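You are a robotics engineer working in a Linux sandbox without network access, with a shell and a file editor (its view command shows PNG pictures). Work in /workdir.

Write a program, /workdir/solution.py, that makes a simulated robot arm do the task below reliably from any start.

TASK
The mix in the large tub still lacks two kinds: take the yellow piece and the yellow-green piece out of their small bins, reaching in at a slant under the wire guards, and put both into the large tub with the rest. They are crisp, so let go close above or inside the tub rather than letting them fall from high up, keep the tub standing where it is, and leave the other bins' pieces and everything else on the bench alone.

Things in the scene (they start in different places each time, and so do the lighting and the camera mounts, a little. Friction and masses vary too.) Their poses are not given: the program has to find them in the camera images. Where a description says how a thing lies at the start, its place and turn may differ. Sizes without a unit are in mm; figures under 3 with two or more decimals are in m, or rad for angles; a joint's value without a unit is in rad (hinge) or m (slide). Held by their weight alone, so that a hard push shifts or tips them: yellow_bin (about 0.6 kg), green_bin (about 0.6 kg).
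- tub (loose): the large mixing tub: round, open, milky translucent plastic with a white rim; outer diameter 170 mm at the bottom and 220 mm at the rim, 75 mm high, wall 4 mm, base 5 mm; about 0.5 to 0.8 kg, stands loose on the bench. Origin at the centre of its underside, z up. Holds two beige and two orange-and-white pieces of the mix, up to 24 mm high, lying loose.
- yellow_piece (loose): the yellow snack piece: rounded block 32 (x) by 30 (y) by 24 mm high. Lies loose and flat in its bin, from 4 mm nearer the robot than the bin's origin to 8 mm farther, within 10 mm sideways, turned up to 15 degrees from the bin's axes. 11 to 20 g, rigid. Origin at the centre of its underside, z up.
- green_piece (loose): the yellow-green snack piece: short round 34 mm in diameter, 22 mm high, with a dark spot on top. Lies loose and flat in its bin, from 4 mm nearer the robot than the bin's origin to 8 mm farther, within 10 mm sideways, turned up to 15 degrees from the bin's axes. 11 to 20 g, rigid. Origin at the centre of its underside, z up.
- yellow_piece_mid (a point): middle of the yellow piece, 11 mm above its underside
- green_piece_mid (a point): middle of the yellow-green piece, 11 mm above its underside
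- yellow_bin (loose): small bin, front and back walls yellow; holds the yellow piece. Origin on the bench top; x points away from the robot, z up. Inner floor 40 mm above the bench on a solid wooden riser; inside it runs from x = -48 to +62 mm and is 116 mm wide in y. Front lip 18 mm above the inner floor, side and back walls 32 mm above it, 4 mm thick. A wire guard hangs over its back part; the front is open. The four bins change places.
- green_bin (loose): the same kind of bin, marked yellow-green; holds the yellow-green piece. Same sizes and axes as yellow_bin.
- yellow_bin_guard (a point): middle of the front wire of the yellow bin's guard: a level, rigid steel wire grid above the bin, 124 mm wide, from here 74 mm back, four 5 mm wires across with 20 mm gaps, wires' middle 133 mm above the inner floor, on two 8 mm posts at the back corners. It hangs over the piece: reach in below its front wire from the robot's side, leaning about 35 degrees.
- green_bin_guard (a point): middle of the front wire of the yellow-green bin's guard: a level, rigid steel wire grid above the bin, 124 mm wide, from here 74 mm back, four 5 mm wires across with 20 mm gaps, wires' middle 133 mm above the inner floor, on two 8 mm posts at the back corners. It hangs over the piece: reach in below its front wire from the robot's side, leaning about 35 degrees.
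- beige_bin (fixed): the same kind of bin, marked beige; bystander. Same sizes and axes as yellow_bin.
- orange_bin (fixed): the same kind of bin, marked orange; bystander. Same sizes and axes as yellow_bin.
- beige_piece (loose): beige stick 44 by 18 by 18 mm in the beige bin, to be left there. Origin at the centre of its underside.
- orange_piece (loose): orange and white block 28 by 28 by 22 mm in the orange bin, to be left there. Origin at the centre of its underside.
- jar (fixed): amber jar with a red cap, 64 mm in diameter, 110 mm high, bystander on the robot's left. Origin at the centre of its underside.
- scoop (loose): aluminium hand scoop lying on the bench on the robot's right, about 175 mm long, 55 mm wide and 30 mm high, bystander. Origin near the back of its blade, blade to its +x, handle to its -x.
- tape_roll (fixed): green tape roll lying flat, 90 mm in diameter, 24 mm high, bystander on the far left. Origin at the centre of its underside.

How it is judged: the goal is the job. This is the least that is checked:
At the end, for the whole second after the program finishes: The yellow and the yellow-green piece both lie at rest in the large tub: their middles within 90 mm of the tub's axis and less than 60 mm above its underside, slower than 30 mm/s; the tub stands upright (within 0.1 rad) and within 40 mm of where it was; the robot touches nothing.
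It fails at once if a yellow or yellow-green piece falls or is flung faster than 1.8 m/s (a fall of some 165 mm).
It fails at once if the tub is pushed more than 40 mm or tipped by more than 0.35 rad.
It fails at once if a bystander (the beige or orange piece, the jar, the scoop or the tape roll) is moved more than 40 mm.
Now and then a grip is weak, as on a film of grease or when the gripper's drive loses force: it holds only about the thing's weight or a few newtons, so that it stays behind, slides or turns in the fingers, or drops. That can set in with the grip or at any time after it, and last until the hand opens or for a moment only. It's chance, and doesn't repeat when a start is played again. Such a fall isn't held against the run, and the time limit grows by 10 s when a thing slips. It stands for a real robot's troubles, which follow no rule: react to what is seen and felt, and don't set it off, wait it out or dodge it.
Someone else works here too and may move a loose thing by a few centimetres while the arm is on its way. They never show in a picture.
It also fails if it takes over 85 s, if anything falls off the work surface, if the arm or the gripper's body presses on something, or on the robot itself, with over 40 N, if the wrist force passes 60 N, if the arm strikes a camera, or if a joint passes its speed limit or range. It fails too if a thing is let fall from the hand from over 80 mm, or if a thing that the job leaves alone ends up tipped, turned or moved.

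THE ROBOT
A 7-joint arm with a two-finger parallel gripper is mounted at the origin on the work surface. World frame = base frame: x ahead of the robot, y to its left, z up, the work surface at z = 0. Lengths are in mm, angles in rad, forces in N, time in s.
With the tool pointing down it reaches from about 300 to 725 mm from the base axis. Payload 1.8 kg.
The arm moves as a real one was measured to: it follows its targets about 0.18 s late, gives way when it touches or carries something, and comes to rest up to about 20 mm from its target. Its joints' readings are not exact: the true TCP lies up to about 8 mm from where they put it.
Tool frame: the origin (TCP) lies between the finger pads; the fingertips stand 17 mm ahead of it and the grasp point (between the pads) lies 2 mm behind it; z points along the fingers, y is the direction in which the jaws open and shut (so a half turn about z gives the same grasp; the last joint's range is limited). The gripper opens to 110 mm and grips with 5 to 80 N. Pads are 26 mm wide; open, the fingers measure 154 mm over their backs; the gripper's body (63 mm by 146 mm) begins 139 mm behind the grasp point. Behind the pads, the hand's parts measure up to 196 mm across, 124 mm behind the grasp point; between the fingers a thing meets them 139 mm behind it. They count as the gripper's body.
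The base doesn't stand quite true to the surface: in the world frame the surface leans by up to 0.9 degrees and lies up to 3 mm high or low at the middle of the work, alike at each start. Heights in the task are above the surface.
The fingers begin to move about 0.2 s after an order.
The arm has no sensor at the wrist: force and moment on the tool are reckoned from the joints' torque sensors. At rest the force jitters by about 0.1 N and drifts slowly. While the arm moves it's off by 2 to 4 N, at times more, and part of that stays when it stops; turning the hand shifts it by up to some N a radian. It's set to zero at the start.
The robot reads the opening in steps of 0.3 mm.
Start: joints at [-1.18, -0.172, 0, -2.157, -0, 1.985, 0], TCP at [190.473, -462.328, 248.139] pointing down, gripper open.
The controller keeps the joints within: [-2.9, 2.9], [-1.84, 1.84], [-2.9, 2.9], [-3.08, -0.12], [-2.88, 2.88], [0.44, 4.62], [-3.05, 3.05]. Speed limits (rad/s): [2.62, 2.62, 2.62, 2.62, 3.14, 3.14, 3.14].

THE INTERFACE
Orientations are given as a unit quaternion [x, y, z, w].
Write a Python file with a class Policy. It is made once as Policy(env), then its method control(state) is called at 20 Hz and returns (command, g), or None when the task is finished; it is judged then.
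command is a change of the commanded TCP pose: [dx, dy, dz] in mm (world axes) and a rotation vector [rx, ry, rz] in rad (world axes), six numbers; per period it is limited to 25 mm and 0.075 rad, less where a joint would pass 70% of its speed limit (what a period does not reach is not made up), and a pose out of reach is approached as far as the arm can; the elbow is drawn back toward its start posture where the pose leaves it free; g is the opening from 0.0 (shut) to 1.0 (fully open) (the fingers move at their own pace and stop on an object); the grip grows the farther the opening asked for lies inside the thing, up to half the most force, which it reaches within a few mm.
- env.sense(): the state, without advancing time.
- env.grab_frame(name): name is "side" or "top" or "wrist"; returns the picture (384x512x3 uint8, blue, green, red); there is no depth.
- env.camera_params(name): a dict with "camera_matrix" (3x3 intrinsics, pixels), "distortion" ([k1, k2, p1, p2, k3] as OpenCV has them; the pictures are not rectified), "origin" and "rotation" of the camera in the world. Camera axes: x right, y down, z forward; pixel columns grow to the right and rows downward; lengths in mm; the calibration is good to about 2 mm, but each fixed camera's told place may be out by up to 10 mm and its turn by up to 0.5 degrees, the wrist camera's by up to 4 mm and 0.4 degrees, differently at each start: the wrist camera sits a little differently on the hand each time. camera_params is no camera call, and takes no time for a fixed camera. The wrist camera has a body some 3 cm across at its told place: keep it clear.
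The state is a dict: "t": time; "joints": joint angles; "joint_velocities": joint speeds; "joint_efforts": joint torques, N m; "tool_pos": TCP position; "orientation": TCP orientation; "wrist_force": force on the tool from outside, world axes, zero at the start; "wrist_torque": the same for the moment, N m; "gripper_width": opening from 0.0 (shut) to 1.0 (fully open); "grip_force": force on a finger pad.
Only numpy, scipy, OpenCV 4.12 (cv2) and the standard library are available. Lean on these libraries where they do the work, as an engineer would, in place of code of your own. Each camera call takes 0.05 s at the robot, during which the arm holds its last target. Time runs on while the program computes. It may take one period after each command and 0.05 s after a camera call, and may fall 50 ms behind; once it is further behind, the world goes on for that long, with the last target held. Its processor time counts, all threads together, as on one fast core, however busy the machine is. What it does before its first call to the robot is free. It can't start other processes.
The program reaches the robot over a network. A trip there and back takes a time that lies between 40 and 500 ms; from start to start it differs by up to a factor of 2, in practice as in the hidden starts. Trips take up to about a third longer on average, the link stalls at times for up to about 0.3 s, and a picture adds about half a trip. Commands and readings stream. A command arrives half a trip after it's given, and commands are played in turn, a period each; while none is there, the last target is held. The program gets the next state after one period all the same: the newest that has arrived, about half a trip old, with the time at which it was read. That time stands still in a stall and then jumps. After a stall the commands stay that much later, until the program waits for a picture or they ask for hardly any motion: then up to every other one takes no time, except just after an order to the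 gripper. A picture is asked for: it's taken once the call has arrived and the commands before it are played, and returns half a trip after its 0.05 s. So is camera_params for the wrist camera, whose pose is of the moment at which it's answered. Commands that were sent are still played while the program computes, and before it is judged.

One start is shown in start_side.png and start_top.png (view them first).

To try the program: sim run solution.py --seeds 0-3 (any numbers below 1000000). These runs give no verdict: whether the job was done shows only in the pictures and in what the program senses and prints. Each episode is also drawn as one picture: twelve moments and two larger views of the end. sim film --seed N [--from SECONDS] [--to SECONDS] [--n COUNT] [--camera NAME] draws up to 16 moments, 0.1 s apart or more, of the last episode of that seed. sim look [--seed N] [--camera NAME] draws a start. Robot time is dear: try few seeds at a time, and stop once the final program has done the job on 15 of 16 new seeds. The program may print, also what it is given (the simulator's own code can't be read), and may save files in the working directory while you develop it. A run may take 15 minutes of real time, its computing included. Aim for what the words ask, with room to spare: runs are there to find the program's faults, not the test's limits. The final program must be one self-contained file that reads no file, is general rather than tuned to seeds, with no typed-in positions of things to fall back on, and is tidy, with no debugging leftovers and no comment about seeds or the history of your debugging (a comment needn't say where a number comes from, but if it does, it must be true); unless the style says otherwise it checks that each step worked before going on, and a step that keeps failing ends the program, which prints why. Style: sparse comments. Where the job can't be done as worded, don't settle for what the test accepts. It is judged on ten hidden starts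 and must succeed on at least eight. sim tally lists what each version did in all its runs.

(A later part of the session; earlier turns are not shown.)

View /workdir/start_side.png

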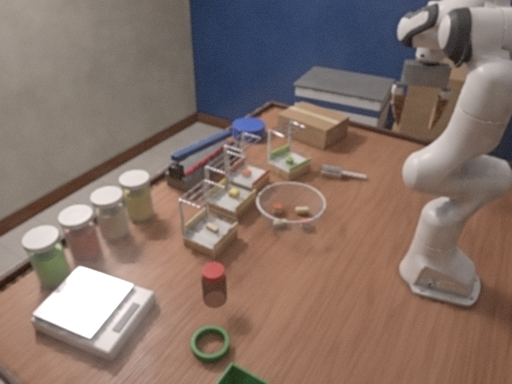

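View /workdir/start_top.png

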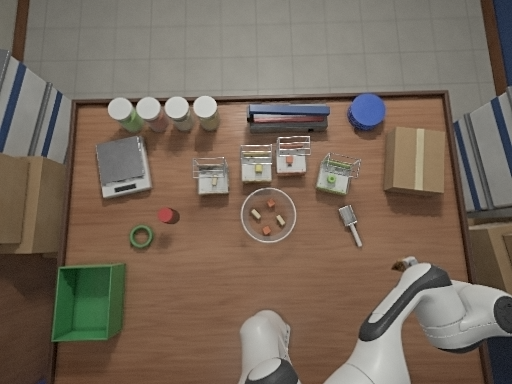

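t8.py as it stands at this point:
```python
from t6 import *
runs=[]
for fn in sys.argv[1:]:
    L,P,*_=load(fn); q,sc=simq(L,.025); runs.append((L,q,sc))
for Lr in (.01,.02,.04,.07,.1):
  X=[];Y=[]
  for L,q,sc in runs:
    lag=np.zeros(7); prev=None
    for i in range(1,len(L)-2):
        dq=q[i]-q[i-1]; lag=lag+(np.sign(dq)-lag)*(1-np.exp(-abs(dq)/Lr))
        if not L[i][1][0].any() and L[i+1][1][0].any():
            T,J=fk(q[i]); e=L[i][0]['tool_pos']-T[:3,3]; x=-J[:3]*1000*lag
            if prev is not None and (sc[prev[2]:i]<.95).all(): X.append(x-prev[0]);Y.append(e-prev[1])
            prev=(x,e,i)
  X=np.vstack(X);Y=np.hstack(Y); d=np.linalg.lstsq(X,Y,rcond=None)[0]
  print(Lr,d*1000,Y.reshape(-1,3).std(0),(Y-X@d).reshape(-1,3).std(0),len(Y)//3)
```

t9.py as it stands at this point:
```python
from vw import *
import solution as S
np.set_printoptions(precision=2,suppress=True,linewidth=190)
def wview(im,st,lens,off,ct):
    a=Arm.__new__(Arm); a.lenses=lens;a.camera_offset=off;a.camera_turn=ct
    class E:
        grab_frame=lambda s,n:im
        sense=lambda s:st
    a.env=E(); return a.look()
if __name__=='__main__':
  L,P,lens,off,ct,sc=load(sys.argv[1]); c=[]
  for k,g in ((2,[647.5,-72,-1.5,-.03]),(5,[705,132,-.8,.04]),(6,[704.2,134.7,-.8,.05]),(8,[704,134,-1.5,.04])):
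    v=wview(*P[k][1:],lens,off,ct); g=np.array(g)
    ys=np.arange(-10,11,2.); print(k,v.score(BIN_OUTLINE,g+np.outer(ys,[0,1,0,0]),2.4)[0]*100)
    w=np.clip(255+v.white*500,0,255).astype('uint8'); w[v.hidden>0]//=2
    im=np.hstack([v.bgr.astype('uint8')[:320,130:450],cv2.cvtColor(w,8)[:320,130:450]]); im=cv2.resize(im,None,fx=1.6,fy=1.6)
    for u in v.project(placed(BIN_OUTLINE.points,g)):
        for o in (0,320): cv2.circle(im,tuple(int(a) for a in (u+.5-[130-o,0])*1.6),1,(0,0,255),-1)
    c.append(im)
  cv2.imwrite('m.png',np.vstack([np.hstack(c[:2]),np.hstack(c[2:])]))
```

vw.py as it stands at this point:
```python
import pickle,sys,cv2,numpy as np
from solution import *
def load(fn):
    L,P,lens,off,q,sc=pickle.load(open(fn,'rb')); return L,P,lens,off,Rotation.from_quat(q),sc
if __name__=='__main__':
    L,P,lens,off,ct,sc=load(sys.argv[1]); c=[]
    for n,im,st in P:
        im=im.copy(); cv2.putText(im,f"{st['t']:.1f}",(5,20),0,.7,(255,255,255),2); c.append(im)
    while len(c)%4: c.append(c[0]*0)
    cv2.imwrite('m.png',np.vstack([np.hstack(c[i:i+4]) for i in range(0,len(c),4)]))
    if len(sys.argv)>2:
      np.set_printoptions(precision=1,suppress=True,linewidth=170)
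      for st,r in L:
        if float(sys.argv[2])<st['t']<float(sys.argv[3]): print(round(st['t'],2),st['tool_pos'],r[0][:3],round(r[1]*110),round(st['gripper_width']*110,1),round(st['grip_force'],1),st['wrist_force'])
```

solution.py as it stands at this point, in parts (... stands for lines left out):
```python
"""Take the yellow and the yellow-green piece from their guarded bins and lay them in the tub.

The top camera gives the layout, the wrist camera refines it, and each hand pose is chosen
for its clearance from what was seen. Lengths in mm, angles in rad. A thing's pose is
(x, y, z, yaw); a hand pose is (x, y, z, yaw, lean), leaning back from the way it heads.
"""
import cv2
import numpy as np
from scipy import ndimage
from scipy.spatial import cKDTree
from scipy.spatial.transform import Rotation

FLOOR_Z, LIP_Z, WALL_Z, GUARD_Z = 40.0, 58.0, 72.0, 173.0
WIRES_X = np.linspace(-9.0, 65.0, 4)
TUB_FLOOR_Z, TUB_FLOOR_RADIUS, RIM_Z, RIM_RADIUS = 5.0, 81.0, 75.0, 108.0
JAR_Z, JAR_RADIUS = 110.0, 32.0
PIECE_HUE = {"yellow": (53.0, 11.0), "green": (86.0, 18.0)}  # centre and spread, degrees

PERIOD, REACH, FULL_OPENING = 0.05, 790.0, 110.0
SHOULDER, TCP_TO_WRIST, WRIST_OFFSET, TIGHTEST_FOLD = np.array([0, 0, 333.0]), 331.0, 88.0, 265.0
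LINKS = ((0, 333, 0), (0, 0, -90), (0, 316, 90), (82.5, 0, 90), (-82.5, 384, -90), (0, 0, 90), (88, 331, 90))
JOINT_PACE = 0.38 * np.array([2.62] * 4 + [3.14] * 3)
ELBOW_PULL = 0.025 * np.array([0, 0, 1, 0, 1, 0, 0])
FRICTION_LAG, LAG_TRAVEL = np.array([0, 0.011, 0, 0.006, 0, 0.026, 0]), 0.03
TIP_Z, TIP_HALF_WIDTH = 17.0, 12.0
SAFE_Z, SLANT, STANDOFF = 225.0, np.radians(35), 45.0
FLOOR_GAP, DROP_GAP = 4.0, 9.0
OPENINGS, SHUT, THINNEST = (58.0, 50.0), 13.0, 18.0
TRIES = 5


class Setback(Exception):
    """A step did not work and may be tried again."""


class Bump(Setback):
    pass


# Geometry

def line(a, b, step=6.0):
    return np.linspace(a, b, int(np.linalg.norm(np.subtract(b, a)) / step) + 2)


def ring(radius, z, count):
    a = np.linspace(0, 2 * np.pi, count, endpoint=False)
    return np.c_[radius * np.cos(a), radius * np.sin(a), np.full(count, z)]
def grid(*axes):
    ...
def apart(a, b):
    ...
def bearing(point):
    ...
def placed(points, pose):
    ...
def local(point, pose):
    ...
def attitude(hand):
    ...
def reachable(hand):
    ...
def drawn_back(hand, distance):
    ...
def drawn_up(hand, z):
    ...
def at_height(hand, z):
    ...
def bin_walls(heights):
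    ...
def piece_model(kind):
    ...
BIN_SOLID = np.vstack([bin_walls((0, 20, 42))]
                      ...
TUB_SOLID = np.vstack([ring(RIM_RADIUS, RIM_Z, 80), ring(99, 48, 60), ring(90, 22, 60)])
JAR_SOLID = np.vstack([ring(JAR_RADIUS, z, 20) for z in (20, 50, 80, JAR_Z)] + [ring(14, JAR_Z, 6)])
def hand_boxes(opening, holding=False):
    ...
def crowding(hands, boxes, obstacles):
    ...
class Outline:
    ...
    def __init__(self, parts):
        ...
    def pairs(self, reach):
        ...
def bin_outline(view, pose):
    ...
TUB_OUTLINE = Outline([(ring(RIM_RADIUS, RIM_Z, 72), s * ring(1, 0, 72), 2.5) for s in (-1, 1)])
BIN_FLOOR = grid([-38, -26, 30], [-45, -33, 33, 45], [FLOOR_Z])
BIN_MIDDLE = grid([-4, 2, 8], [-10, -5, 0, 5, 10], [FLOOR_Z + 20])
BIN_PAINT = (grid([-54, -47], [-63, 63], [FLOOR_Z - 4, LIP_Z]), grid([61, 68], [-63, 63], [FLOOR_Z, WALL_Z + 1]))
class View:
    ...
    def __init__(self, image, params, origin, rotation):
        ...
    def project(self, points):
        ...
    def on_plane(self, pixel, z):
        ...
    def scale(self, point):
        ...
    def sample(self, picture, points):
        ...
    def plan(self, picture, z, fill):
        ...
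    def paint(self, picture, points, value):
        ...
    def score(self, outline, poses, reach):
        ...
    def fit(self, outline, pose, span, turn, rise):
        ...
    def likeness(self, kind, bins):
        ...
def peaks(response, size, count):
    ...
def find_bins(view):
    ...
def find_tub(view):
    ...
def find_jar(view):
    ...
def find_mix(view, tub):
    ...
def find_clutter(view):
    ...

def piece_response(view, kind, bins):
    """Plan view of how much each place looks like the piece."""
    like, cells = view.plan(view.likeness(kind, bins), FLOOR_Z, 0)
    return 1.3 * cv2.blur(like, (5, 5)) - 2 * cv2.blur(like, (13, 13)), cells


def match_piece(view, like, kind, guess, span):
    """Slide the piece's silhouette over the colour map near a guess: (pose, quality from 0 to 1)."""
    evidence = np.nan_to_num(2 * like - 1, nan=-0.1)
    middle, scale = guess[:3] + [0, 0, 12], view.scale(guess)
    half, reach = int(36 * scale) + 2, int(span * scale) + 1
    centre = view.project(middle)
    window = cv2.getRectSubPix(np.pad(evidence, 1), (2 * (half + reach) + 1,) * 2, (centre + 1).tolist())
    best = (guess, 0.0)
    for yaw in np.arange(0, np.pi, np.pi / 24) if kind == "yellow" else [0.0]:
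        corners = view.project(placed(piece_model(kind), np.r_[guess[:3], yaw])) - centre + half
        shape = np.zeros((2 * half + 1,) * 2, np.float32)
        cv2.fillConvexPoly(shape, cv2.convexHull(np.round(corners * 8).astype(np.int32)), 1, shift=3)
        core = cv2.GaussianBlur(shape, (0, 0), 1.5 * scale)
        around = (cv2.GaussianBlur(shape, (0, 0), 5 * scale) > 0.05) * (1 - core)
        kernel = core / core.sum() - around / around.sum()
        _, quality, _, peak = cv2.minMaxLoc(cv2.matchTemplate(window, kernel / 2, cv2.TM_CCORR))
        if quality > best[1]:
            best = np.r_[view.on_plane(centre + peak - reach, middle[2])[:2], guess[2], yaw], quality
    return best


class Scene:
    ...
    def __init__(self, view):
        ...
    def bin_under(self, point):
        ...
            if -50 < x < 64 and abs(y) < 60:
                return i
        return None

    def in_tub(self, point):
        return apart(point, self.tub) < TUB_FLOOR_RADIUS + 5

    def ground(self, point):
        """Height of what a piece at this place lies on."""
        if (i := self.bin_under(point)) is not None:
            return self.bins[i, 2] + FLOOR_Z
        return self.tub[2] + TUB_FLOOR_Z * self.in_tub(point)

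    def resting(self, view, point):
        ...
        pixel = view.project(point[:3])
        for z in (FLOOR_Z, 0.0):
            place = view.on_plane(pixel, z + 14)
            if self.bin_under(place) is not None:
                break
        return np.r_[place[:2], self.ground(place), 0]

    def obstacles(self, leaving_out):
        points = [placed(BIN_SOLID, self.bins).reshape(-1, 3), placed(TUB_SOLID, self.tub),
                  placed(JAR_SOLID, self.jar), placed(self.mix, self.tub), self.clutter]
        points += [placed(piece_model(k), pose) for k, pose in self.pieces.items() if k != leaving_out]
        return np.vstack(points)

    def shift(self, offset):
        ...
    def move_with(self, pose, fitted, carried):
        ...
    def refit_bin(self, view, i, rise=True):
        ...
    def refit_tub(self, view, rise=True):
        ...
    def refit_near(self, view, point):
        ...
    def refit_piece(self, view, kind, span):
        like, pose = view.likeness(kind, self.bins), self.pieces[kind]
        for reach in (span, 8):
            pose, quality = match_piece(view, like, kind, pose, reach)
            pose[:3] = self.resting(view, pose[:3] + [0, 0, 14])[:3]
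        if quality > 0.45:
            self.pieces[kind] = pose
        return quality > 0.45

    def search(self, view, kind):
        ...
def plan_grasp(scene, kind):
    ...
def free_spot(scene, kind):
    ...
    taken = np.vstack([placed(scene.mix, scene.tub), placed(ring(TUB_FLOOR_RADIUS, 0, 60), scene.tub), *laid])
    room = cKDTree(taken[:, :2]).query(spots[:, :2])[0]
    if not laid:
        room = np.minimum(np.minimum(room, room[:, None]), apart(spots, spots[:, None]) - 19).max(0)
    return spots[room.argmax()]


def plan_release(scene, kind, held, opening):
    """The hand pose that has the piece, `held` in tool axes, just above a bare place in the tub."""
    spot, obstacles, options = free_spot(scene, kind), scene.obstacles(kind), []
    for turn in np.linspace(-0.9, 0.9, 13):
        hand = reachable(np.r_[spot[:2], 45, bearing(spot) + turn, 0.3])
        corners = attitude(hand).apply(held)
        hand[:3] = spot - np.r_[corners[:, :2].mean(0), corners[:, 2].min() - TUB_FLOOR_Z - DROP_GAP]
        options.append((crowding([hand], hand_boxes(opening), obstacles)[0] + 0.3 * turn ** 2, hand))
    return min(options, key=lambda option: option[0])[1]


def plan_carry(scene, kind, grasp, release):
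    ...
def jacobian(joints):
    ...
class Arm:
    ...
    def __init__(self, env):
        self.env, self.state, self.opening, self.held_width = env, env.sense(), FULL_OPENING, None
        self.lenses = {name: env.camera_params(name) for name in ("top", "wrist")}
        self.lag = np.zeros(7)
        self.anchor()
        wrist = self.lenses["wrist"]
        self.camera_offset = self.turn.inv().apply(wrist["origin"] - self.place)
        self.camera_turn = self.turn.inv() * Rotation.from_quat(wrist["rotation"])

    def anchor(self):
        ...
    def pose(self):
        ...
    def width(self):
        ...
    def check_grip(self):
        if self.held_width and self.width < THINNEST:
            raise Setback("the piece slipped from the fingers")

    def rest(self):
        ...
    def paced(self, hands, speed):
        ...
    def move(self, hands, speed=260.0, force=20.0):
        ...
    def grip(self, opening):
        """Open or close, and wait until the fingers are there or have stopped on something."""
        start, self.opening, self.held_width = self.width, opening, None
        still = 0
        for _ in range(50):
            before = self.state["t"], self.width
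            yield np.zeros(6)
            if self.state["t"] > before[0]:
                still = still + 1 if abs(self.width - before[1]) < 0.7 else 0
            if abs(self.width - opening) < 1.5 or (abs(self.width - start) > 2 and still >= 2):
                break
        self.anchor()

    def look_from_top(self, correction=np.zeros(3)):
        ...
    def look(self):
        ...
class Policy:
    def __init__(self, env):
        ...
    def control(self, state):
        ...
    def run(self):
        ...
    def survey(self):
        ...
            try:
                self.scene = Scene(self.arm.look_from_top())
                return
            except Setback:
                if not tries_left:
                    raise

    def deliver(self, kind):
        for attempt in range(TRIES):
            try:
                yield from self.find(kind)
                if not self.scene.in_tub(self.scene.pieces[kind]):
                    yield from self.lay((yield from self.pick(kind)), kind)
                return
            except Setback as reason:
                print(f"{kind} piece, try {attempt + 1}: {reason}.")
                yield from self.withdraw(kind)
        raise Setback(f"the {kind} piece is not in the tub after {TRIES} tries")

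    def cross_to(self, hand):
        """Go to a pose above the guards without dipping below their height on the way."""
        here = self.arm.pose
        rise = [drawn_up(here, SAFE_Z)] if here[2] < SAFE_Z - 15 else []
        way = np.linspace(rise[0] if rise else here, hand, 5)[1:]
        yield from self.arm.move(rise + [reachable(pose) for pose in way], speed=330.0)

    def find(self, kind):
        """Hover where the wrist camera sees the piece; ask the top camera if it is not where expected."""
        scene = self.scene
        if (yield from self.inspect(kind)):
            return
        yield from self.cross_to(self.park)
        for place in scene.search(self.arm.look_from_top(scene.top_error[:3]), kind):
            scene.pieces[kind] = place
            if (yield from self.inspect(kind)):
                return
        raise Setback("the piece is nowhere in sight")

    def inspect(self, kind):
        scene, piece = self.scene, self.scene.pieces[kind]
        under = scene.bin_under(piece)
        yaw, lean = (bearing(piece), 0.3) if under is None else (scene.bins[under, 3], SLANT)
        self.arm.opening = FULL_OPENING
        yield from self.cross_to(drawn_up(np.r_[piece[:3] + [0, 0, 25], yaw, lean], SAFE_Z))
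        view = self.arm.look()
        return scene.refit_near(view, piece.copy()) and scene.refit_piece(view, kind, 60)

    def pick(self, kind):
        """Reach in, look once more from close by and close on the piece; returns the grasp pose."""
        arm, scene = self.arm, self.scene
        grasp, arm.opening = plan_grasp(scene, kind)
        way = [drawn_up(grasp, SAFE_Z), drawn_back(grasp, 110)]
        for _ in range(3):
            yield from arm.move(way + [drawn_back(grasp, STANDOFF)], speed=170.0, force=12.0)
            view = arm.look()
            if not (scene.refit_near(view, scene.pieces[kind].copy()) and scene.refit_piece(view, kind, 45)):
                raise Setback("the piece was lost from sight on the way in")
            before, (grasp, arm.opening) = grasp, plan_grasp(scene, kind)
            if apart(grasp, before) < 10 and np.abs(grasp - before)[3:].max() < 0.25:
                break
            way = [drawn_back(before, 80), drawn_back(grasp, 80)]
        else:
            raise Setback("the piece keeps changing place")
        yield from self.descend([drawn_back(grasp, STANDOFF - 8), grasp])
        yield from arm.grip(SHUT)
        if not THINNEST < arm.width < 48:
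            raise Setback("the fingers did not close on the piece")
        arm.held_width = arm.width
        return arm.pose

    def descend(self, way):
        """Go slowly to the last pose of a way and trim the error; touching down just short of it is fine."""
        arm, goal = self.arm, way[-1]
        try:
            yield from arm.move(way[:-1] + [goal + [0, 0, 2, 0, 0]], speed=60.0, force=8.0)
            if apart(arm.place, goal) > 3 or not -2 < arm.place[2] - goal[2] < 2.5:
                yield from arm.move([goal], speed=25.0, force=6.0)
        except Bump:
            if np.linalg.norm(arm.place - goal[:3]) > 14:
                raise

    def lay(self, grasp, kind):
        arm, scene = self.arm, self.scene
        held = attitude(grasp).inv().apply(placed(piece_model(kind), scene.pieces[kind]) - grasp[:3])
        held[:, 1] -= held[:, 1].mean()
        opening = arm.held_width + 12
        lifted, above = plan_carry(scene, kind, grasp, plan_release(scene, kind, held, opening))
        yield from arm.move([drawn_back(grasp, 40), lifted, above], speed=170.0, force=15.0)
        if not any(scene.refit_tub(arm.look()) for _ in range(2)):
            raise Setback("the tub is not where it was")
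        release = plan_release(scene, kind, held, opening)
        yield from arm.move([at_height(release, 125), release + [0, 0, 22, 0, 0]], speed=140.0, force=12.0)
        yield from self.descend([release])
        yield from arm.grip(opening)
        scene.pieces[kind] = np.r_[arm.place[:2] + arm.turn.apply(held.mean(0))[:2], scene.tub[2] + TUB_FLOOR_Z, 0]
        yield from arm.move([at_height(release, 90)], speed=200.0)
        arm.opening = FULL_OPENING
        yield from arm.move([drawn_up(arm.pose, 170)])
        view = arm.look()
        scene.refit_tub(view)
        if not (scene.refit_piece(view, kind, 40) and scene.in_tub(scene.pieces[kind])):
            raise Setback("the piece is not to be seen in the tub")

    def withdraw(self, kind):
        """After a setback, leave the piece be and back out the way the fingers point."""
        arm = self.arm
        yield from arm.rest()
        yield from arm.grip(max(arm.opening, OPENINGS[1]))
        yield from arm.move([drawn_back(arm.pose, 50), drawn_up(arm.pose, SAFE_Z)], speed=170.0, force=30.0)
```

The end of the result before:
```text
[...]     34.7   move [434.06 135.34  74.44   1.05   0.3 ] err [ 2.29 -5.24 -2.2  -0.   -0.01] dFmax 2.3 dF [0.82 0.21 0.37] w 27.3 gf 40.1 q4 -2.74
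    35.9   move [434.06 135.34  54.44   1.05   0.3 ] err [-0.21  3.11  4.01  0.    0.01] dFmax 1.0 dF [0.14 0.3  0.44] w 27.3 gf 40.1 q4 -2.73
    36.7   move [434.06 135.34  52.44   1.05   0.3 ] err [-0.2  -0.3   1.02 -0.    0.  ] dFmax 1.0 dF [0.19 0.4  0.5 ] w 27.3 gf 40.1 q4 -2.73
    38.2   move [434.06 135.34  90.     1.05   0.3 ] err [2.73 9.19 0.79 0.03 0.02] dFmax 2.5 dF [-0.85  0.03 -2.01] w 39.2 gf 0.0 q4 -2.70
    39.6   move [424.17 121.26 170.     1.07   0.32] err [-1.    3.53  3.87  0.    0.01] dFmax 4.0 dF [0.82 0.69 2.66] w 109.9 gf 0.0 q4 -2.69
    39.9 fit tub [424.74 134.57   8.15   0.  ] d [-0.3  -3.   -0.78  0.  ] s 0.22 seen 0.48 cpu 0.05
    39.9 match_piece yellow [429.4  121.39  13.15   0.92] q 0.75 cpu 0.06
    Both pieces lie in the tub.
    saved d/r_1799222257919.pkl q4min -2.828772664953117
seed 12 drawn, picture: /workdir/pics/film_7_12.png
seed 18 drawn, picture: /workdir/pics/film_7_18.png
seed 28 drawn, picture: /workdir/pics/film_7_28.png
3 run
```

```bash
cd /workdir; cat > vw2.py <<'E'
from vw import *
rows=[]
for fn in sys.argv[1:]:
    L,P,*_=load(fn); c=[]
    for n,im,st in P[1:-1]:
        im=im[20:340,130:430].copy() if n=='wrist' else im[60:380,110:410].copy(); cv2.putText(im,f"{st['t']:.1f}",(5,20),0,.7,(255,255,255),2); c.append(cv2.resize(im,(250,267),interpolation=cv2.INTER_AREA))
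    while len(c)%8: c.append(c[0]*0)
    rows+=[np.hstack(c[i:i+8]) for i in range(0,len(c),8)]
cv2.imwrite('m.png',np.vstack(rows))
E
python3 vw2.py d/r_1799222248018.pkl d/r_1799222241089.pkl d/r_1799222257919.pkl; OMP_NUM_THREADS=1 python3 t8.py d/r_*.pkl
```

View /workdir/m.png

```text
0.01 [ 6.707  5.979  6.833  3.156 24.495 21.401  0.   ] [6.763 2.602 2.591] [3.408 2.652 3.062] 74
0.02 [ 8.353  7.573  8.533  4.152 27.761 22.257  0.   ] [6.763 2.602 2.591] [2.816 2.49  2.889] 74
0.04 [ 9.158  8.631  9.029  5.322 27.742 22.244  0.   ] [6.763 2.602 2.591] [2.7   2.313 2.776] 74
0.07 [10.006  9.404  9.31   6.197 27.392 22.181  0.   ] [6.763 2.602 2.591] [2.962 2.204 2.806] 74
0.1 [10.585  9.633  9.519  6.539 26.436 22.067  0.   ] [6.763 2.602 2.591] [3.299 2.166 2.914] 74
```

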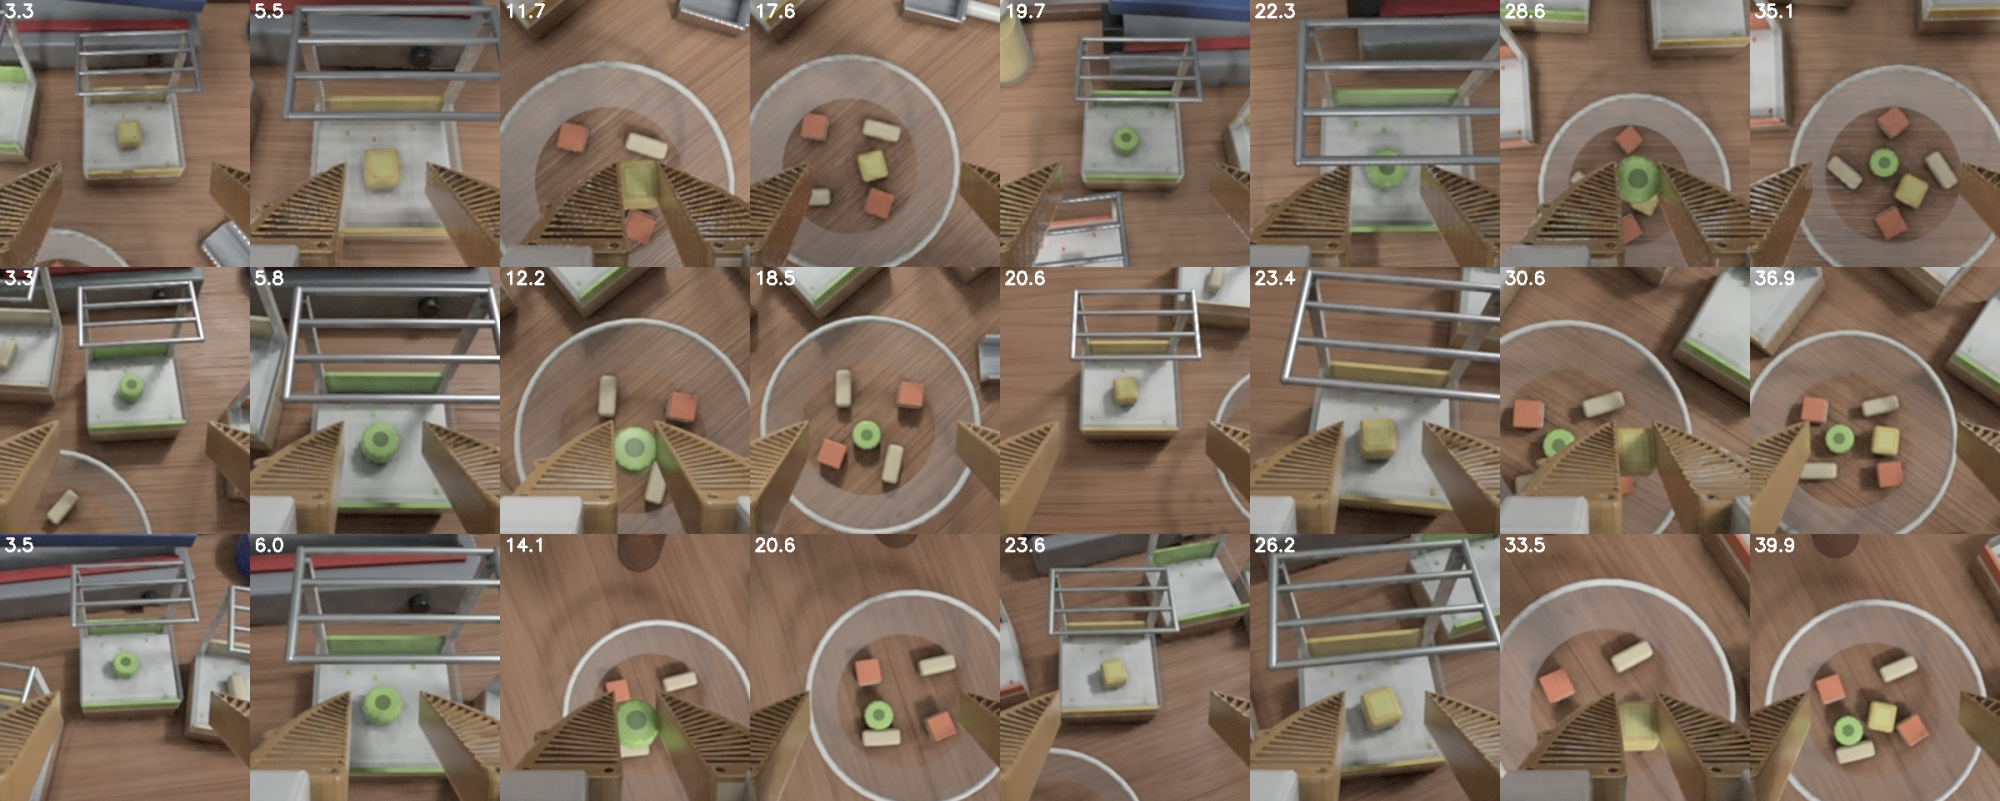

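```bash
cd /workdir; sim film --seed 12 --from 36.4 --to 38.6 --n 12 --camera wrist; python3 vw.py d/r_1799222257919.pkl 36.5 38.3
```

```text
picture: /workdir/pics/part_0_12.png
36.54 [433.7 135.4  54.6] [0. 0. 0.] 13 27.3 40.1 [1.  0.1 0.5]
36.59 [433.7 135.1  54.1] [0. 0. 0.] 13 27.3 40.1 [ 0.8 -0.   0.5]
36.63 [433.7 135.   53.8] [0. 0. 0.] 13 27.3 40.1 [ 0.8 -0.   0.7]
36.69 [433.8 135.   53.5] [0. 0. 0.] 13 27.3 40.1 [1.1 0.1 0.7]
36.73 [433.9 135.   53.5] [0. 0. 0.] 39 27.3 40.1 [ 1.  -0.   0.6]
36.79 [434.  135.1  53.5] [0. 0. 0.] 39 27.3 40.1 [ 1.  -0.   0.5]
36.84 [434.1 135.1  53.6] [0. 0. 0.] 39 27.3 40.1 [ 1.  -0.1  0.5]
36.89 [434.2 135.2  53.6] [0. 0. 0.] 39 27.3 40.1 [1.  0.  0.2]
36.93 [434.2 135.2  53.7] [0. 0. 0.] 39 27.3 40.1 [ 1.1 -0.1  0.3]
36.99 [434.3 135.1  53.7] [0. 0. 0.] 39 27.3 40.1 [ 1.1 -0.2  0.5]
37.04 [434.3 135.1  53.8] [0. 0. 0.] 39 27.3 40.1 [ 1.  -0.1  0.4]
37.09 [434.4 135.1  53.8] [0. 0. 0.] 39 27.3 40.1 [ 1.  -0.1  0.6]
37.14 [434.4 135.1  53.8] [0. 0. 0.] 39 33.0 0.0 [0.9 0.  0.6]
37.18 [434.4 135.1  53.9] [0. 0. 0.] 39 36.6 0.0 [ 1.  -0.2  0.4]
37.23 [434.5 135.1  53.9] [-1.1  1.   2.6] 39 38.2 0.0 [ 1.  -0.2  0.5]
37.27 [434.6 135.1  54. ] [-1.8  1.4  4.7] 39 39.0 0.0 [ 1.1 -0.2  0.7]
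37.34 [434.6 135.1  54. ] [-2.   1.6  6.8] 39 39.2 0.0 [ 1.  -0.4  0.6]
37.39 [434.7 135.1  54. ] [-2.1  1.6  8. ] 39 39.2 0.0 [ 1.  -0.4  0.6]
37.43 [434.7 135.1  54.1] [-2.1  1.6  8. ] 39 39.2 0.0 [ 1.  -0.4  0.6]
37.48 [434.7 135.   54.1] [-0.9  0.6  5.4] 39 39.2 0.0 [ 0.9 -0.3  0.7]
37.54 [434.9 135.1  54.2] [-0.3  0.2  3.3] 39 39.2 0.0 [ 0.8 -0.4  0.4]
37.59 [435.3 135.2  54.5] [-0.1  0.1  1.3] 39 39.2 0.0 [ 0.7 -0.7  0.3]
37.63 [435.8 135.6  55.1] [0. 0. 0.] 39 39.2 0.0 [ 0.8 -1.1  0. ]
37.69 [435.7 136.7  56.8] [0. 0. 0.] 39 39.2 0.0 [ 1.  -1.1 -1. ]
37.73 [435.3 137.6  58.5] [0. 0. 0.] 39 39.2 0.0 [ 1.1 -0.6 -0.8]
37.78 [434.5 139.3  63.3] [0. 0. 0.] 39 39.2 0.0 [ 0.8 -0.9 -1.1]
37.84 [434.5 140.9  69.7] [0. 0. 0.] 39 39.2 0.0 [ 0.1 -0.4 -1. ]
37.88 [434.8 141.8  73.7] [0. 0. 0.] 39 39.2 0.0 [ 0.8 -0.1 -1.1]
37.94 [435.6 143.1  81.1] [0. 0. 0.] 39 39.2 0.0 [ 0.9 -0.4  0.3]
37.99 [436.1 143.7  85.4] [0. 0. 0.] 39 39.2 0.0 [ 0.9 -0.   0.1]
38.04 [436.5 144.2  88.4] [0. 0. 0.] 39 39.2 0.0 [ 0.4 -0.4 -0.8]
38.08 [436.7 144.5  89.9] [0. 0. 0.] 39 39.2 0.0 [ 0.1  0.  -0.7]
38.13 [436.9 144.5  90.8] [0. 0. 0.] 39 39.2 0.0 [ 0.2 -0.1 -1. ]
38.18 [436.9 144.5  90.8] [0. 0. 0.] 39 39.2 0.0 [-0.1 -0.2 -1.8]
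38.23 [436.8 144.5  90.8] [-0.6 -0.7  2.4] 110 39.2 0.0 [ 0.2 -0.2 -1.5]
38.28 [436.7 144.6  90.8] [-1.1 -1.4  4.8] 110 39.2 0.0 [ 0.2 -0.1 -1.3]
```

View /workdir/pics/part_0_12.png

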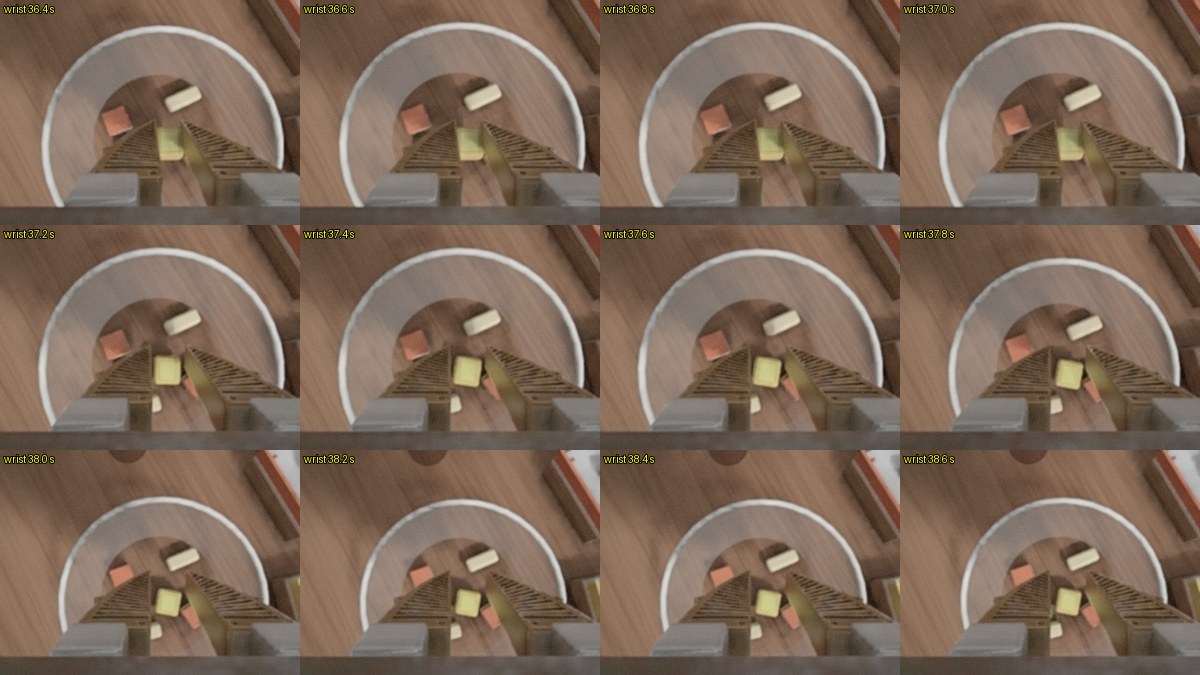

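```bash
cd /workdir; cat > ed.py <<'E'
s=open('solution.py').read()
def rep(a,b):
    global s
    assert s.count(a)==1,(s.count(a),a)
    s=s.replace(a,b)
def between(a,b,new):
    global s
    i=s.index(a); j=s.index(b,i) if b else len(s); s=s[:i]+new+s[j:]
def save(): open('solution.py','w').write(s)
E
python3 - <<'E'
from ed import *
rep("np.array([0, 0.011, 0, 0.006, 0, 0.026, 0]), 0.03","np.array([8, 9, 8, 5, 25, 23, 0]) / 1000, 0.035")
rep("FLOOR_GAP, DROP_GAP = 4.0, 9.0","FLOOR_GAP, DROP_GAP = 4.0, 3.0")
rep('''class Bump(Setback):
    pass
''','''class Bump(Setback):
    """The hand pressed on something."""


class Slip(Setback):
    """The piece left the fingers."""
''')
rep('raise Setback("the piece slipped','raise Slip("the piece slipped')
between('def plan_release','# Motion','''def plan_release(scene, kind, held, opening, yaw):
    """The hand pose, not far from `yaw`, that has the piece just above a bare place in the tub."""
    spot, obstacles, options = free_spot(scene, kind), scene.obstacles(kind), []
    obstacles = obstacles[apart(obstacles, spot) < 200]
    for turn, lean in grid(np.linspace(-0.9, 0.9, 13), [0.5 * held.lean, 0.8 * held.lean]):
        hand = reachable(np.r_[spot[:2], 40, bearing(spot) + turn, lean])
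        corners, tilt = attitude(hand).apply(held.corners), held.lean - hand[4]
        # A piece set down on its front edge rocks back.
        lead = 16 * tilt * np.array([np.cos(hand[3]), np.sin(hand[3])])
        hand[:3] = spot + np.r_[lead - corners[:, :2].mean(0), TUB_FLOOR_Z + DROP_GAP - corners[:, 2].min()]
        cost = crowding([hand], hand_boxes(opening), obstacles)[0]
        options.append((cost + 0.1 * turn ** 2 + 0.2 * (hand[3] - yaw) ** 2 + 2 * tilt ** 2, hand))
    return min(options, key=lambda option: option[0])[1]


def plan_carry(scene, kind, start, release):
    """The lowest clear way from where the hand is to above the tub."""
    obstacles, boxes = scene.obstacles(kind), hand_boxes(34, holding=True)
    for z in np.linspace(np.clip(start[2], 140, SAFE_Z), SAFE_Z, 5):
        way = [drawn_up(start, z), at_height(release, z)]
        if crowding(np.linspace(*way, 24), boxes, obstacles)[0] < 0.02:
            break
    return way


def plan_exit(scene, kind, start, opening):
    """The clearest way up to the safe height: along the hand's axis, straight up, or one after the other."""
    if start[2] > SAFE_Z - 15:
        return []
    ways = [[turn, at_height(turn, max(turn[2], SAFE_Z))]
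            for turn in (drawn_up(start, z) for z in (SAFE_Z, 150, start[2] + 10))]
    obstacles, boxes = scene.obstacles(kind), hand_boxes(opening)
    return min(ways, key=lambda way: crowding(
        np.vstack([np.linspace(start, way[0], 8)[1:], np.linspace(*way, 6)]), boxes, obstacles)[0])


''')
rep('''import cv2
''','''from collections import namedtuple

import cv2
''')
rep('''TRIES = 5
''','''TRIES = 5

Held = namedtuple("Held", "corners lean width")  # the piece's corners in tool axes, lean and width at the grasp
''')
rep("self.opening, self.held_width = env, env.sense(), FULL_OPENING, None","self.opening, self.held = env, env.sense(), FULL_OPENING, None")
rep("if self.held_width and","if self.held and")
rep("start, self.opening, self.held_width =","start, self.opening, self.held =")
between('    def deliver(self','','''    def deliver(self, kind):
        for attempt in range(TRIES):
            try:
                if not self.arm.held:
                    yield from self.find(kind)
                    if self.scene.in_tub(self.scene.pieces[kind]):
                        return
                    yield from self.pick(kind)
                yield from self.lay(kind)
                return
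            except Setback as reason:
                print(f"{kind} piece, try {attempt + 1}: {reason}.")
                yield from self.withdraw(kind, slipped=isinstance(reason, Slip))
        raise Setback(f"the {kind} piece is not in the tub after {TRIES} tries")

    def cross_to(self, hand, kind):
        """Go to a pose above the guards by way of the safe height."""
        rise = plan_exit(self.scene, kind, self.arm.pose, self.arm.width)
        way = np.linspace(rise[-1] if rise else self.arm.pose, hand, 5)[1:]
        yield from self.arm.move(rise + [reachable(pose) for pose in way], speed=330.0)

    def find(self, kind):
        """Hover where the wrist camera sees the piece; ask the top camera if it is not where expected."""
        scene = self.scene
        if (yield from self.inspect(kind)):
            return
        yield from self.cross_to(self.park, kind)
        for place in scene.search(self.arm.look_from_top(scene.top_error[:3]), kind):
            scene.pieces[kind] = place
            if (yield from self.inspect(kind)):
                return
        raise Setback("the piece is nowhere in sight")

    def inspect(self, kind):
        scene, piece = self.scene, self.scene.pieces[kind]
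        under = scene.bin_under(piece)
        yaw, lean = (bearing(piece), 0.3) if under is None else (scene.bins[under, 3], SLANT)
        self.arm.opening = FULL_OPENING
        yield from self.cross_to(drawn_up(np.r_[piece[:3] + [0, 0, 25], yaw, lean], SAFE_Z), kind)
        view = self.arm.look()
        return scene.refit_near(view, piece.copy()) and scene.refit_piece(view, kind, 100)

    def pick(self, kind):
        """Reach in, look once more from close by and close on the piece."""
        arm, scene = self.arm, self.scene
        grasp, arm.opening = plan_grasp(scene, kind)
        way = [drawn_up(grasp, SAFE_Z), drawn_back(grasp, 110)]
        for _ in range(3):
            yield from arm.move(way + [drawn_back(grasp, STANDOFF)], speed=170.0, force=12.0)
            view = arm.look()
            if not (scene.refit_near(view, scene.pieces[kind].copy()) and scene.refit_piece(view, kind, 45)):
                raise Setback("the piece was lost from sight on the way in")
            before, (grasp, arm.opening) = grasp, plan_grasp(scene, kind)
            if apart(grasp, before) < 10 and np.abs(grasp - before)[3:].max() < 0.25:
                break
            way = [drawn_back(before, 80), drawn_back(grasp, 80)]
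            if np.abs(grasp - before)[3:].max() > 0.45:
                way = [drawn_up(before, SAFE_Z), drawn_up(grasp, SAFE_Z), drawn_back(grasp, 110)]
        else:
            raise Setback("the piece keeps changing place")
        yield from self.descend([drawn_back(grasp, STANDOFF - 8), grasp])
        yield from arm.grip(SHUT)
        if not THINNEST < arm.width < 46:
            raise Setback("the fingers did not close on the piece")
        corners = arm.turn.inv().apply(placed(piece_model(kind), scene.pieces[kind]) - arm.place)
        arm.held = Held(corners - [0, corners[:, 1].mean(), 0], arm.pose[4], arm.width)

    def descend(self, way):
        """Go slowly to the last pose of a way and trim the error; touching down just short of it is fine."""
        arm, goal = self.arm, way[-1]
        try:
            yield from arm.move(way[:-1] + [goal + [0, 0, 1, 0, 0]], speed=60.0, force=8.0)
            if apart(arm.place, goal) > 3 or abs(arm.place[2] - goal[2]) > 2:
                yield from arm.move([goal], speed=25.0, force=6.0)
        except Bump:
            if np.linalg.norm(arm.place - goal[:3]) > 14:
                raise

    def lay(self, kind):
        """Carry the piece over, set it down on a bare place in the tub and see that it lies there."""
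        arm, scene, held = self.arm, self.scene, self.arm.held
        opening = held.width + 11
        release = plan_release(scene, kind, held, opening, arm.pose[3])
        yield from arm.move([drawn_back(arm.pose, 40)] + plan_carry(scene, kind, arm.pose, release), 170.0, 15.0)
        if not any(scene.refit_tub(arm.look()) for _ in range(2)):
            raise Setback("the tub is not where it was")
        release = plan_release(scene, kind, held, opening, release[3])
        yield from arm.move([at_height(release, 125), release + [0, 0, 36, 0, 0]], speed=140.0, force=12.0)
        if scene.refit_tub(arm.look()):
            release = plan_release(scene, kind, held, opening, release[3])
        yield from self.descend([release + [0, 0, 30, 0, 0], release])
        yield from arm.grip(opening)
        scene.pieces[kind] = scene.lying_at(arm.place)
        yield from arm.move([at_height(release, 90)], speed=200.0)
        arm.opening = FULL_OPENING
        yield from arm.move([drawn_up(arm.pose, 170)])
        view = arm.look()
        scene.refit_tub(view)
        if not (scene.refit_piece(view, kind, 40) and scene.in_tub(scene.pieces[kind])):
            raise Setback("the piece is not to be seen in the tub")

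    def withdraw(self, kind, slipped):
        """Back out after a setback, keeping hold of a piece that is being carried."""
        arm = self.arm
        if slipped:
            self.scene.pieces[kind], arm.held = self.scene.lying_at(arm.state["tool_pos"]), None
        yield from arm.rest()
        if not arm.held:
            yield from arm.grip(np.clip(arm.width + 8, 44, max(arm.opening, 56)))
        if way := plan_exit(self.scene, kind, arm.pose, arm.width):
            try:
                yield from arm.move(way, speed=170.0, force=30.0)
            except Slip:
                yield from self.withdraw(kind, slipped=True)
''')
between('    def ground(self','    def obstacles','''    def lying_at(self, point):
        """Pose of a piece on whatever is below a point."""
        under = self.bin_under(point)
        z = self.tub[2] + TUB_FLOOR_Z * self.in_tub(point) if under is None else self.bins[under, 2] + FLOOR_Z
        return np.r_[point[:2], z, 0]

    def resting(self, view, point):
        """Pose of a piece seen in the direction of a point."""
        pixel = view.project(point[:3])
        for z in (FLOOR_Z, self.tub[2]):
            place = view.on_plane(pixel, z + 14)
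            if self.bin_under(place) is not None:
                break
        return self.lying_at(place)

''')
rep('''        for reach in (span, 8):
            pose, quality = match_piece(view, like, kind, pose, reach)
            pose[:3] = self.resting(view, pose[:3] + [0, 0, 14])[:3]
''','''        rough = match_piece(view, like, kind, pose, span, 2)[0]
        pose, quality = match_piece(view, like, kind, self.resting(view, rough[:3] + [0, 0, 14]), 10, 24)
''')
rep("def match_piece(view, like, kind, guess, span):","def match_piece(view, like, kind, guess, span, turns):")
rep("np.arange(0, np.pi, np.pi / 24) if","np.arange(turns) * np.pi / max(turns, 4) if")
save()
E
sed -i "s/a\[4\]==8/a[4]==10/" mkdbg.py
cat > t11.py <<'E'
from t9 import *
import glob
for fn in sys.argv[1:]:
    L,P,lens,off,ct,sc=load(fn); S0=Scene.__new__(Scene); S0.__dict__=sc; o=[]
    for n,im,st in P:
        if n!='wrist' or st['gripper_width']<.9 or st['tool_pos'][2]>190: continue
        v=wview(im,st,lens,off,ct)
        for kind in PIECE_HUE:
            like=v.likeness(kind,S0.bins); g=np.r_[S0.tub[:2],S0.tub[2]+5,0]
            p,q=match_piece(v,like,kind,g,70,24); v.paint(like,placed(piece_model(kind)*[1.4,1.4,1],p),0); p2,q2=match_piece(v,like,kind,g,70,24)
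            o.append(f'{kind[0]} {q:.2f}/{q2:.2f}')
    print(fn,o)
E
python3 t11.py d/r_*.pkl; python3 mkdbg.py; sim run dbg.py --seeds 4-7 > o1.txt 2>&1; cat > sm.sh <<'E'
grep -E "seed .*:|peaks|try|Stop|Both|saved|Error|Trace|line |search|fail" $1 | grep -v drawn
E
cat o1.txt
```

```text
d/r_1799221734446.pkl ['y 0.71/0.03', 'g 0.01/0.01', 'y 0.27/0.18', 'g 0.81/0.20']
d/r_1799222241089.pkl ['y 0.11/0.08', 'g 0.82/0.11', 'y 0.76/0.21', 'g 0.82/0.20']
d/r_1799222248018.pkl ['y 0.72/0.21', 'g 0.20/0.16', 'y 0.75/0.06', 'g 0.81/0.03']
d/r_1799222257919.pkl ['y 0.18/0.13', 'g 0.83/0.18', 'y 0.76/0.12', 'g 0.84/0.05']
seed 4: stopped at 8.96 s: the program stopped with an error, or used up its computing time (8.96 s, 0.43 s of it while the program computed)
  peaks (forces smoothed over 0.04 s; joint_speed as a share of its limit): {'wrist_N': 2.45, 'joint_speed': 0.36}
  printed:
    Traceback (most recent call last):
      File "/workdir/dbg.py", line 852, in control
        r=super().control(st); _L.append((st,r))
      File "/workdir/dbg.py", line 683, in control
        command = next(self.steps, None)
      File "/workdir/dbg.py", line 690, in run
        yield from self.deliver(kind)
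      File "/workdir/dbg.py", line 712, in deliver
        yield from self.lay(kind)
      File "/workdir/dbg.py", line 787, in lay
        yield from arm.move([drawn_back(arm.pose, 40)] + plan_carry(scene, kind, arm.pose, release), 170.0, 15.0)
                   ~~~~~~~~^^^^^^^^^^^^^^^^^^^^^^^^^^^^^^^^^^^^^^^^^^^^^^^^^^^^^^^^^^^^^^^^^^^^^^^^^^^^^^^^^^^^^^
    TypeError: _move() takes 2 positional arguments but 4 were given
    2.7   move [ 401.46 -154.42  225.     -0.07    0.42] err [12.27 -5.53 -1.12 -0.03  0.01] dFmax 3.6 dF [1.39 1.1  0.62] w 109.9 gf 0.0 q4 -2.81
    2.9 fit bin [ 533.23 -171.74   -4.5    -0.02] d [18.98 -9.74 -4.5   0.06] s 0.19 seen 1.00 cpu 0.15
    2.9 match_piece yellow [ 531.94 -170.13   35.5     0.13] q 0.74 cpu 0.06
    2.9 plan_grasp (array([ 529.65, -170.32,   60.31,    0.08,    0.61]), np.float64(58.0)) clr (np.float32(0.0), np.float32(8.23571)) cpu 0.02
    5.6   move [ 503.93 -172.45   97.17    0.08    0.61] err [-3.57  3.41  2.61  0.    0.01] dFmax 3.3 dF [ 1.26 -0.26 -0.35] w 57.9 gf 0.0 q4 -2.65
    6.0 fit bin [ 533.41 -168.99   -2.26   -0.02] d [0.17 2.75 2.24 0.  ] s 0.24 seen 0.89 cpu 0.15
    6.0 match_piece yellow [ 531.27 -167.29   37.74    0.13] q 0.74 cpu 0.07
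    6.0 plan_grasp (array([ 528.98, -167.48,   62.55,    0.08,    0.61]), np.float64(58.0)) clr (np.float32(0.0), np.float32(8.190509)) cpu 0.02
    7.5   move [ 528.98 -167.48   63.55    0.08    0.61] err [ 1.39 10.57 -3.56 -0.   -0.  ] dFmax 3.1 dF [ 0.42 -1.24  2.12] w 57.9 gf 0.9 q4 -2.52
    8.4   move [ 528.98 -167.48   62.55    0.08    0.61] err [-0.54 -2.66 -1.72 -0.   -0.  ] dFmax 4.0 dF [ 1.43  2.24 -2.82] w 57.9 gf 0.0 q4 -2.51
    8.9 plan_release [406.1  111.95  29.23  -0.63   0.4 ] cpu 0.07
    8.9 plan_carry z 140.0 cpu 0.01
seed 5: stopped at 10.67 s: the program stopped with an error, or used up its computing time (10.67 s, 0.47 s of it while the program computed)
  peaks (forces smoothed over 0.04 s; joint_speed as a share of its limit): {'wrist_N': 2.78, 'joint_speed': 0.56}
  printed:
    Traceback (most recent call last):
      File "/workdir/dbg.py", line 852, in control
        r=super().control(st); _L.append((st,r))
      File "/workdir/dbg.py", line 683, in control
        command = next(self.steps, None)
      File "/workdir/dbg.py", line 690, in run
        yield from self.deliver(kind)
      File "/workdir/dbg.py", line 712, in deliver
        yield from self.lay(kind)
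      File "/workdir/dbg.py", line 787, in lay
        yield from arm.move([drawn_back(arm.pose, 40)] + plan_carry(scene, kind, arm.pose, release), 170.0, 15.0)
                   ~~~~~~~~^^^^^^^^^^^^^^^^^^^^^^^^^^^^^^^^^^^^^^^^^^^^^^^^^^^^^^^^^^^^^^^^^^^^^^^^^^^^^^^^^^^^^^
    TypeError: _move() takes 2 positional arguments but 4 were given
    3.7   move [541.08 136.18 225.     0.16   0.61] err [10.48 -2.1  -2.73  0.03  0.01] dFmax 5.6 dF [-3.31 -3.52 -2.52] w 109.9 gf 0.0 q4 -2.69
    4.0 fit bin [656.19 166.93   3.7    0.16] d [14.69  2.43  3.7   0.01] s 0.20 seen 0.99 cpu 0.15
    4.0 fit bin [595.14 339.67   2.22   0.07] d [-4.79  3.84 -1.48  0.01] s 0.18 seen 0.74 cpu 0.10
    4.0 match_piece green [664.05 158.    43.7    0.  ] q 0.79 cpu 0.00
    4.0 plan_grasp (array([661.78, 158.31,  68.51,  -0.14,   0.61]), np.float64(58.0)) clr (np.float32(0.041781027), np.float32(4.06776)) cpu 0.13
    7.4   move [636.21 161.81 105.37  -0.14   0.61] err [ 4.   -4.87 -7.62 -0.03 -0.02] dFmax 4.7 dF [1.05 0.97 0.43] w 57.9 gf 0.0 q4 -2.25
    7.7 fit bin [655.77 166.01   1.44   0.16] d [-0.41 -0.92 -2.26 -0.01] s 0.24 seen 0.82 cpu 0.13
    7.7 match_piece green [662.61 157.2   41.44   0.  ] q 0.78 cpu 0.01
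    7.7 plan_grasp (array([660.34, 157.53,  66.25,  -0.14,   0.61]), np.float64(58.0)) clr (np.float32(0.006207168), np.float32(4.655901)) cpu 0.06
    9.3   move [660.34 157.53  67.25  -0.14   0.61] err [-6.68 -3.13 -3.97  0.06 -0.  ] dFmax 2.3 dF [0.18 0.82 2.02] w 57.9 gf 0.0 q4 -2.19
    10.1   move [660.34 157.53  66.25  -0.14   0.61] err [ 0.89 -0.59  0.84 -0.02 -0.  ] dFmax 1.3 dF [ 0.5   0.2  -1.08] w 57.9 gf 0.0 q4 -2.17
    10.6 plan_release [437.33  -3.08  40.04   0.14   0.24] cpu 0.08
    10.6 plan_carry z 140.0 cpu 0.01
seed 6: stopped at 8.84 s: the program stopped with an error, or used up its computing time (8.84 s, 0.39 s of it while the program computed)
  peaks (forces smoothed over 0.04 s; joint_speed as a share of its limit): {'wrist_N': 2.56, 'joint_speed': 0.38}
  printed:
    Traceback (most recent call last):
      File "/workdir/dbg.py", line 852, in control
        r=super().control(st); _L.append((st,r))
      File "/workdir/dbg.py", line 683, in control
        command = next(self.steps, None)
      File "/workdir/dbg.py", line 690, in run
        yield from self.deliver(kind)
      File "/workdir/dbg.py", line 712, in deliver
        yield from self.lay(kind)
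      File "/workdir/dbg.py", line 787, in lay
        yield from arm.move([drawn_back(arm.pose, 40)] + plan_carry(scene, kind, arm.pose, release), 170.0, 15.0)
                   ~~~~~~~~^^^^^^^^^^^^^^^^^^^^^^^^^^^^^^^^^^^^^^^^^^^^^^^^^^^^^^^^^^^^^^^^^^^^^^^^^^^^^^^^^^^^^^
    TypeError: _move() takes 2 positional arguments but 4 were given
    3.2   move [ 530.39 -319.52  225.      0.07    0.61] err [ 4.57 -2.63 -8.44 -0.04  0.  ] dFmax 4.6 dF [-2.45 -0.53 -0.55] w 109.9 gf 0.0 q4 -2.31
    3.5 fit bin [ 642.53 -315.61   -0.8     0.09] d [ 1.53 -4.51 -0.8   0.01] s 0.20 seen 1.00 cpu 0.16
    3.5 fit bin [ 593.63 -133.8    -3.01   -0.2 ] d [ 1.85  1.47 -2.21 -0.01] s 0.11 seen 0.76 cpu 0.11
    3.5 match_piece green [ 645.91 -319.95   39.2     0.  ] q 0.80 cpu 0.00
    3.5 plan_grasp (array([ 643.63, -320.14,   64.01,    0.09,    0.61]), np.float64(58.0)) clr (np.float32(0.00048507913), np.float32(4.8898773)) cpu 0.02
    5.6   move [ 617.91 -322.37  100.87    0.09    0.61] err [2.81 5.65 2.9  0.01 0.  ] dFmax 2.9 dF [-2.13 -0.   -0.05] w 57.9 gf 0.0 q4 -2.11
    5.8 fit bin [ 644.96 -314.44    0.71    0.09] d [2.43 1.17 1.51 0.  ] s 0.20 seen 0.88 cpu 0.12
    5.8 match_piece green [ 648.51 -318.08   40.71    0.  ] q 0.81 cpu 0.00
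    5.8 plan_grasp (array([ 646.23, -318.28,   65.51,    0.09,    0.61]), np.float64(58.0)) clr (np.float32(0.0), np.float32(5.562237)) cpu 0.02
    7.5   move [ 646.23 -318.28   66.51    0.09    0.61] err [-3.51 -4.19  1.55 -0.   -0.  ] dFmax 1.7 dF [0.65 0.3  0.07] w 57.9 gf 0.0 q4 -2.04
    8.2   move [ 646.23 -318.28   65.51    0.09    0.61] err [0.04 1.   1.16 0.   0.  ] dFmax 0.8 dF [ 0.12 -0.35  0.46] w 57.9 gf 0.0 q4 -2.04
    8.8 plan_release [426.86 -61.67  38.01  -0.29   0.21] cpu 0.09
    8.8 plan_carry z 139.99999999999997 cpu 0.01
seed 7: stopped at 10.67 s: the program stopped with an error, or used up its computing time (10.67 s, 0.9 s of it while the program computed)
  peaks (forces smoothed over 0.04 s; joint_speed as a share of its limit): {'wrist_N': 2.88, 'joint_speed': 0.38}
  printed:
    Traceback (most recent call last):
      File "/workdir/dbg.py", line 852, in control
        r=super().control(st); _L.append((st,r))
      File "/workdir/dbg.py", line 683, in control
        command = next(self.steps, None)
      File "/workdir/dbg.py", line 690, in run
        yield from self.deliver(kind)
      File "/workdir/dbg.py", line 712, in deliver
        yield from self.lay(kind)
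      File "/workdir/dbg.py", line 787, in lay
        yield from arm.move([drawn_back(arm.pose, 40)] + plan_carry(scene, kind, arm.pose, release), 170.0, 15.0)
                   ~~~~~~~~^^^^^^^^^^^^^^^^^^^^^^^^^^^^^^^^^^^^^^^^^^^^^^^^^^^^^^^^^^^^^^^^^^^^^^^^^^^^^^^^^^^^^^
    TypeError: _move() takes 2 positional arguments but 4 were given
    3.4   move [594.19   4.13 225.    -0.08   0.61] err [ 9.63 -0.62 -3.55  0.03  0.01] dFmax 3.8 dF [-1.9   1.14 -0.58] w 109.9 gf 0.0 q4 -2.59
    3.6 fit bin [707.86 -12.96   5.2   -0.06] d [3.11 1.79 5.2  0.02] s 0.15 seen 1.00 cpu 0.12
    3.6 fit bin [702.05 135.34   2.93  -0.06] d [ 0.69 -0.05 -2.27 -0.02] s 0.13 seen 0.84 cpu 0.12
    3.6 match_piece yellow [712.56  -4.41  45.2    2.88] q 0.69 cpu 0.06
    3.6 plan_grasp (array([710.29,  -4.04,  70.01,  -0.16,   0.61]), np.float64(50.0)) clr (np.float32(0.23494112), np.float32(2.8082352)) cpu 0.73
    6.1   move [684.81   0.08 106.87  -0.16   0.61] err [ -3.88 -12.5   -7.03   0.02  -0.02] dFmax 2.8 dF [-0.07 -0.05  1.17] w 49.9 gf 0.0 q4 -2.23
    6.3 fit bin [710.11 -13.19   0.8   -0.03] d [ 2.25 -0.23 -4.4   0.03] s 0.13 seen 0.88 cpu 0.13
    6.3 match_piece yellow [713.77  -3.03  40.8    3.01] q 0.56 cpu 0.08
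    6.3 plan_grasp (array([711.5 ,  -2.72,  65.61,  -0.13,   0.61]), np.float64(50.0)) clr (np.float32(0.61843526), np.float32(1.4488182)) cpu 1.07
    9.0   move [711.5   -2.72  66.61  -0.13   0.61] err [10.36  7.16  9.89 -0.05  0.02] dFmax 1.9 dF [ 0.04 -1.21 -1.1 ] w 49.9 gf 0.0 q4 -2.14
    10.1   move [711.5   -2.72  65.61  -0.13   0.61] err [-1.11 -1.93 -1.89 -0.04 -0.01] dFmax 1.9 dF [0.4  0.9  1.54] w 49.9 gf 0.0 q4 -2.20
    10.6 plan_release [420.25  27.86  40.88   0.21   0.17] cpu 0.08
    10.6 plan_carry z 140.0 cpu 0.02
seed 4 drawn, picture: /workdir/pics/film_11_4.png
seed 5 drawn, picture: /workdir/pics/film_11_5.png
seed 6 drawn, picture: /workdir/pics/film_11_6.png
seed 7 drawn, picture: /workdir/pics/film_11_7.png
4 run
```

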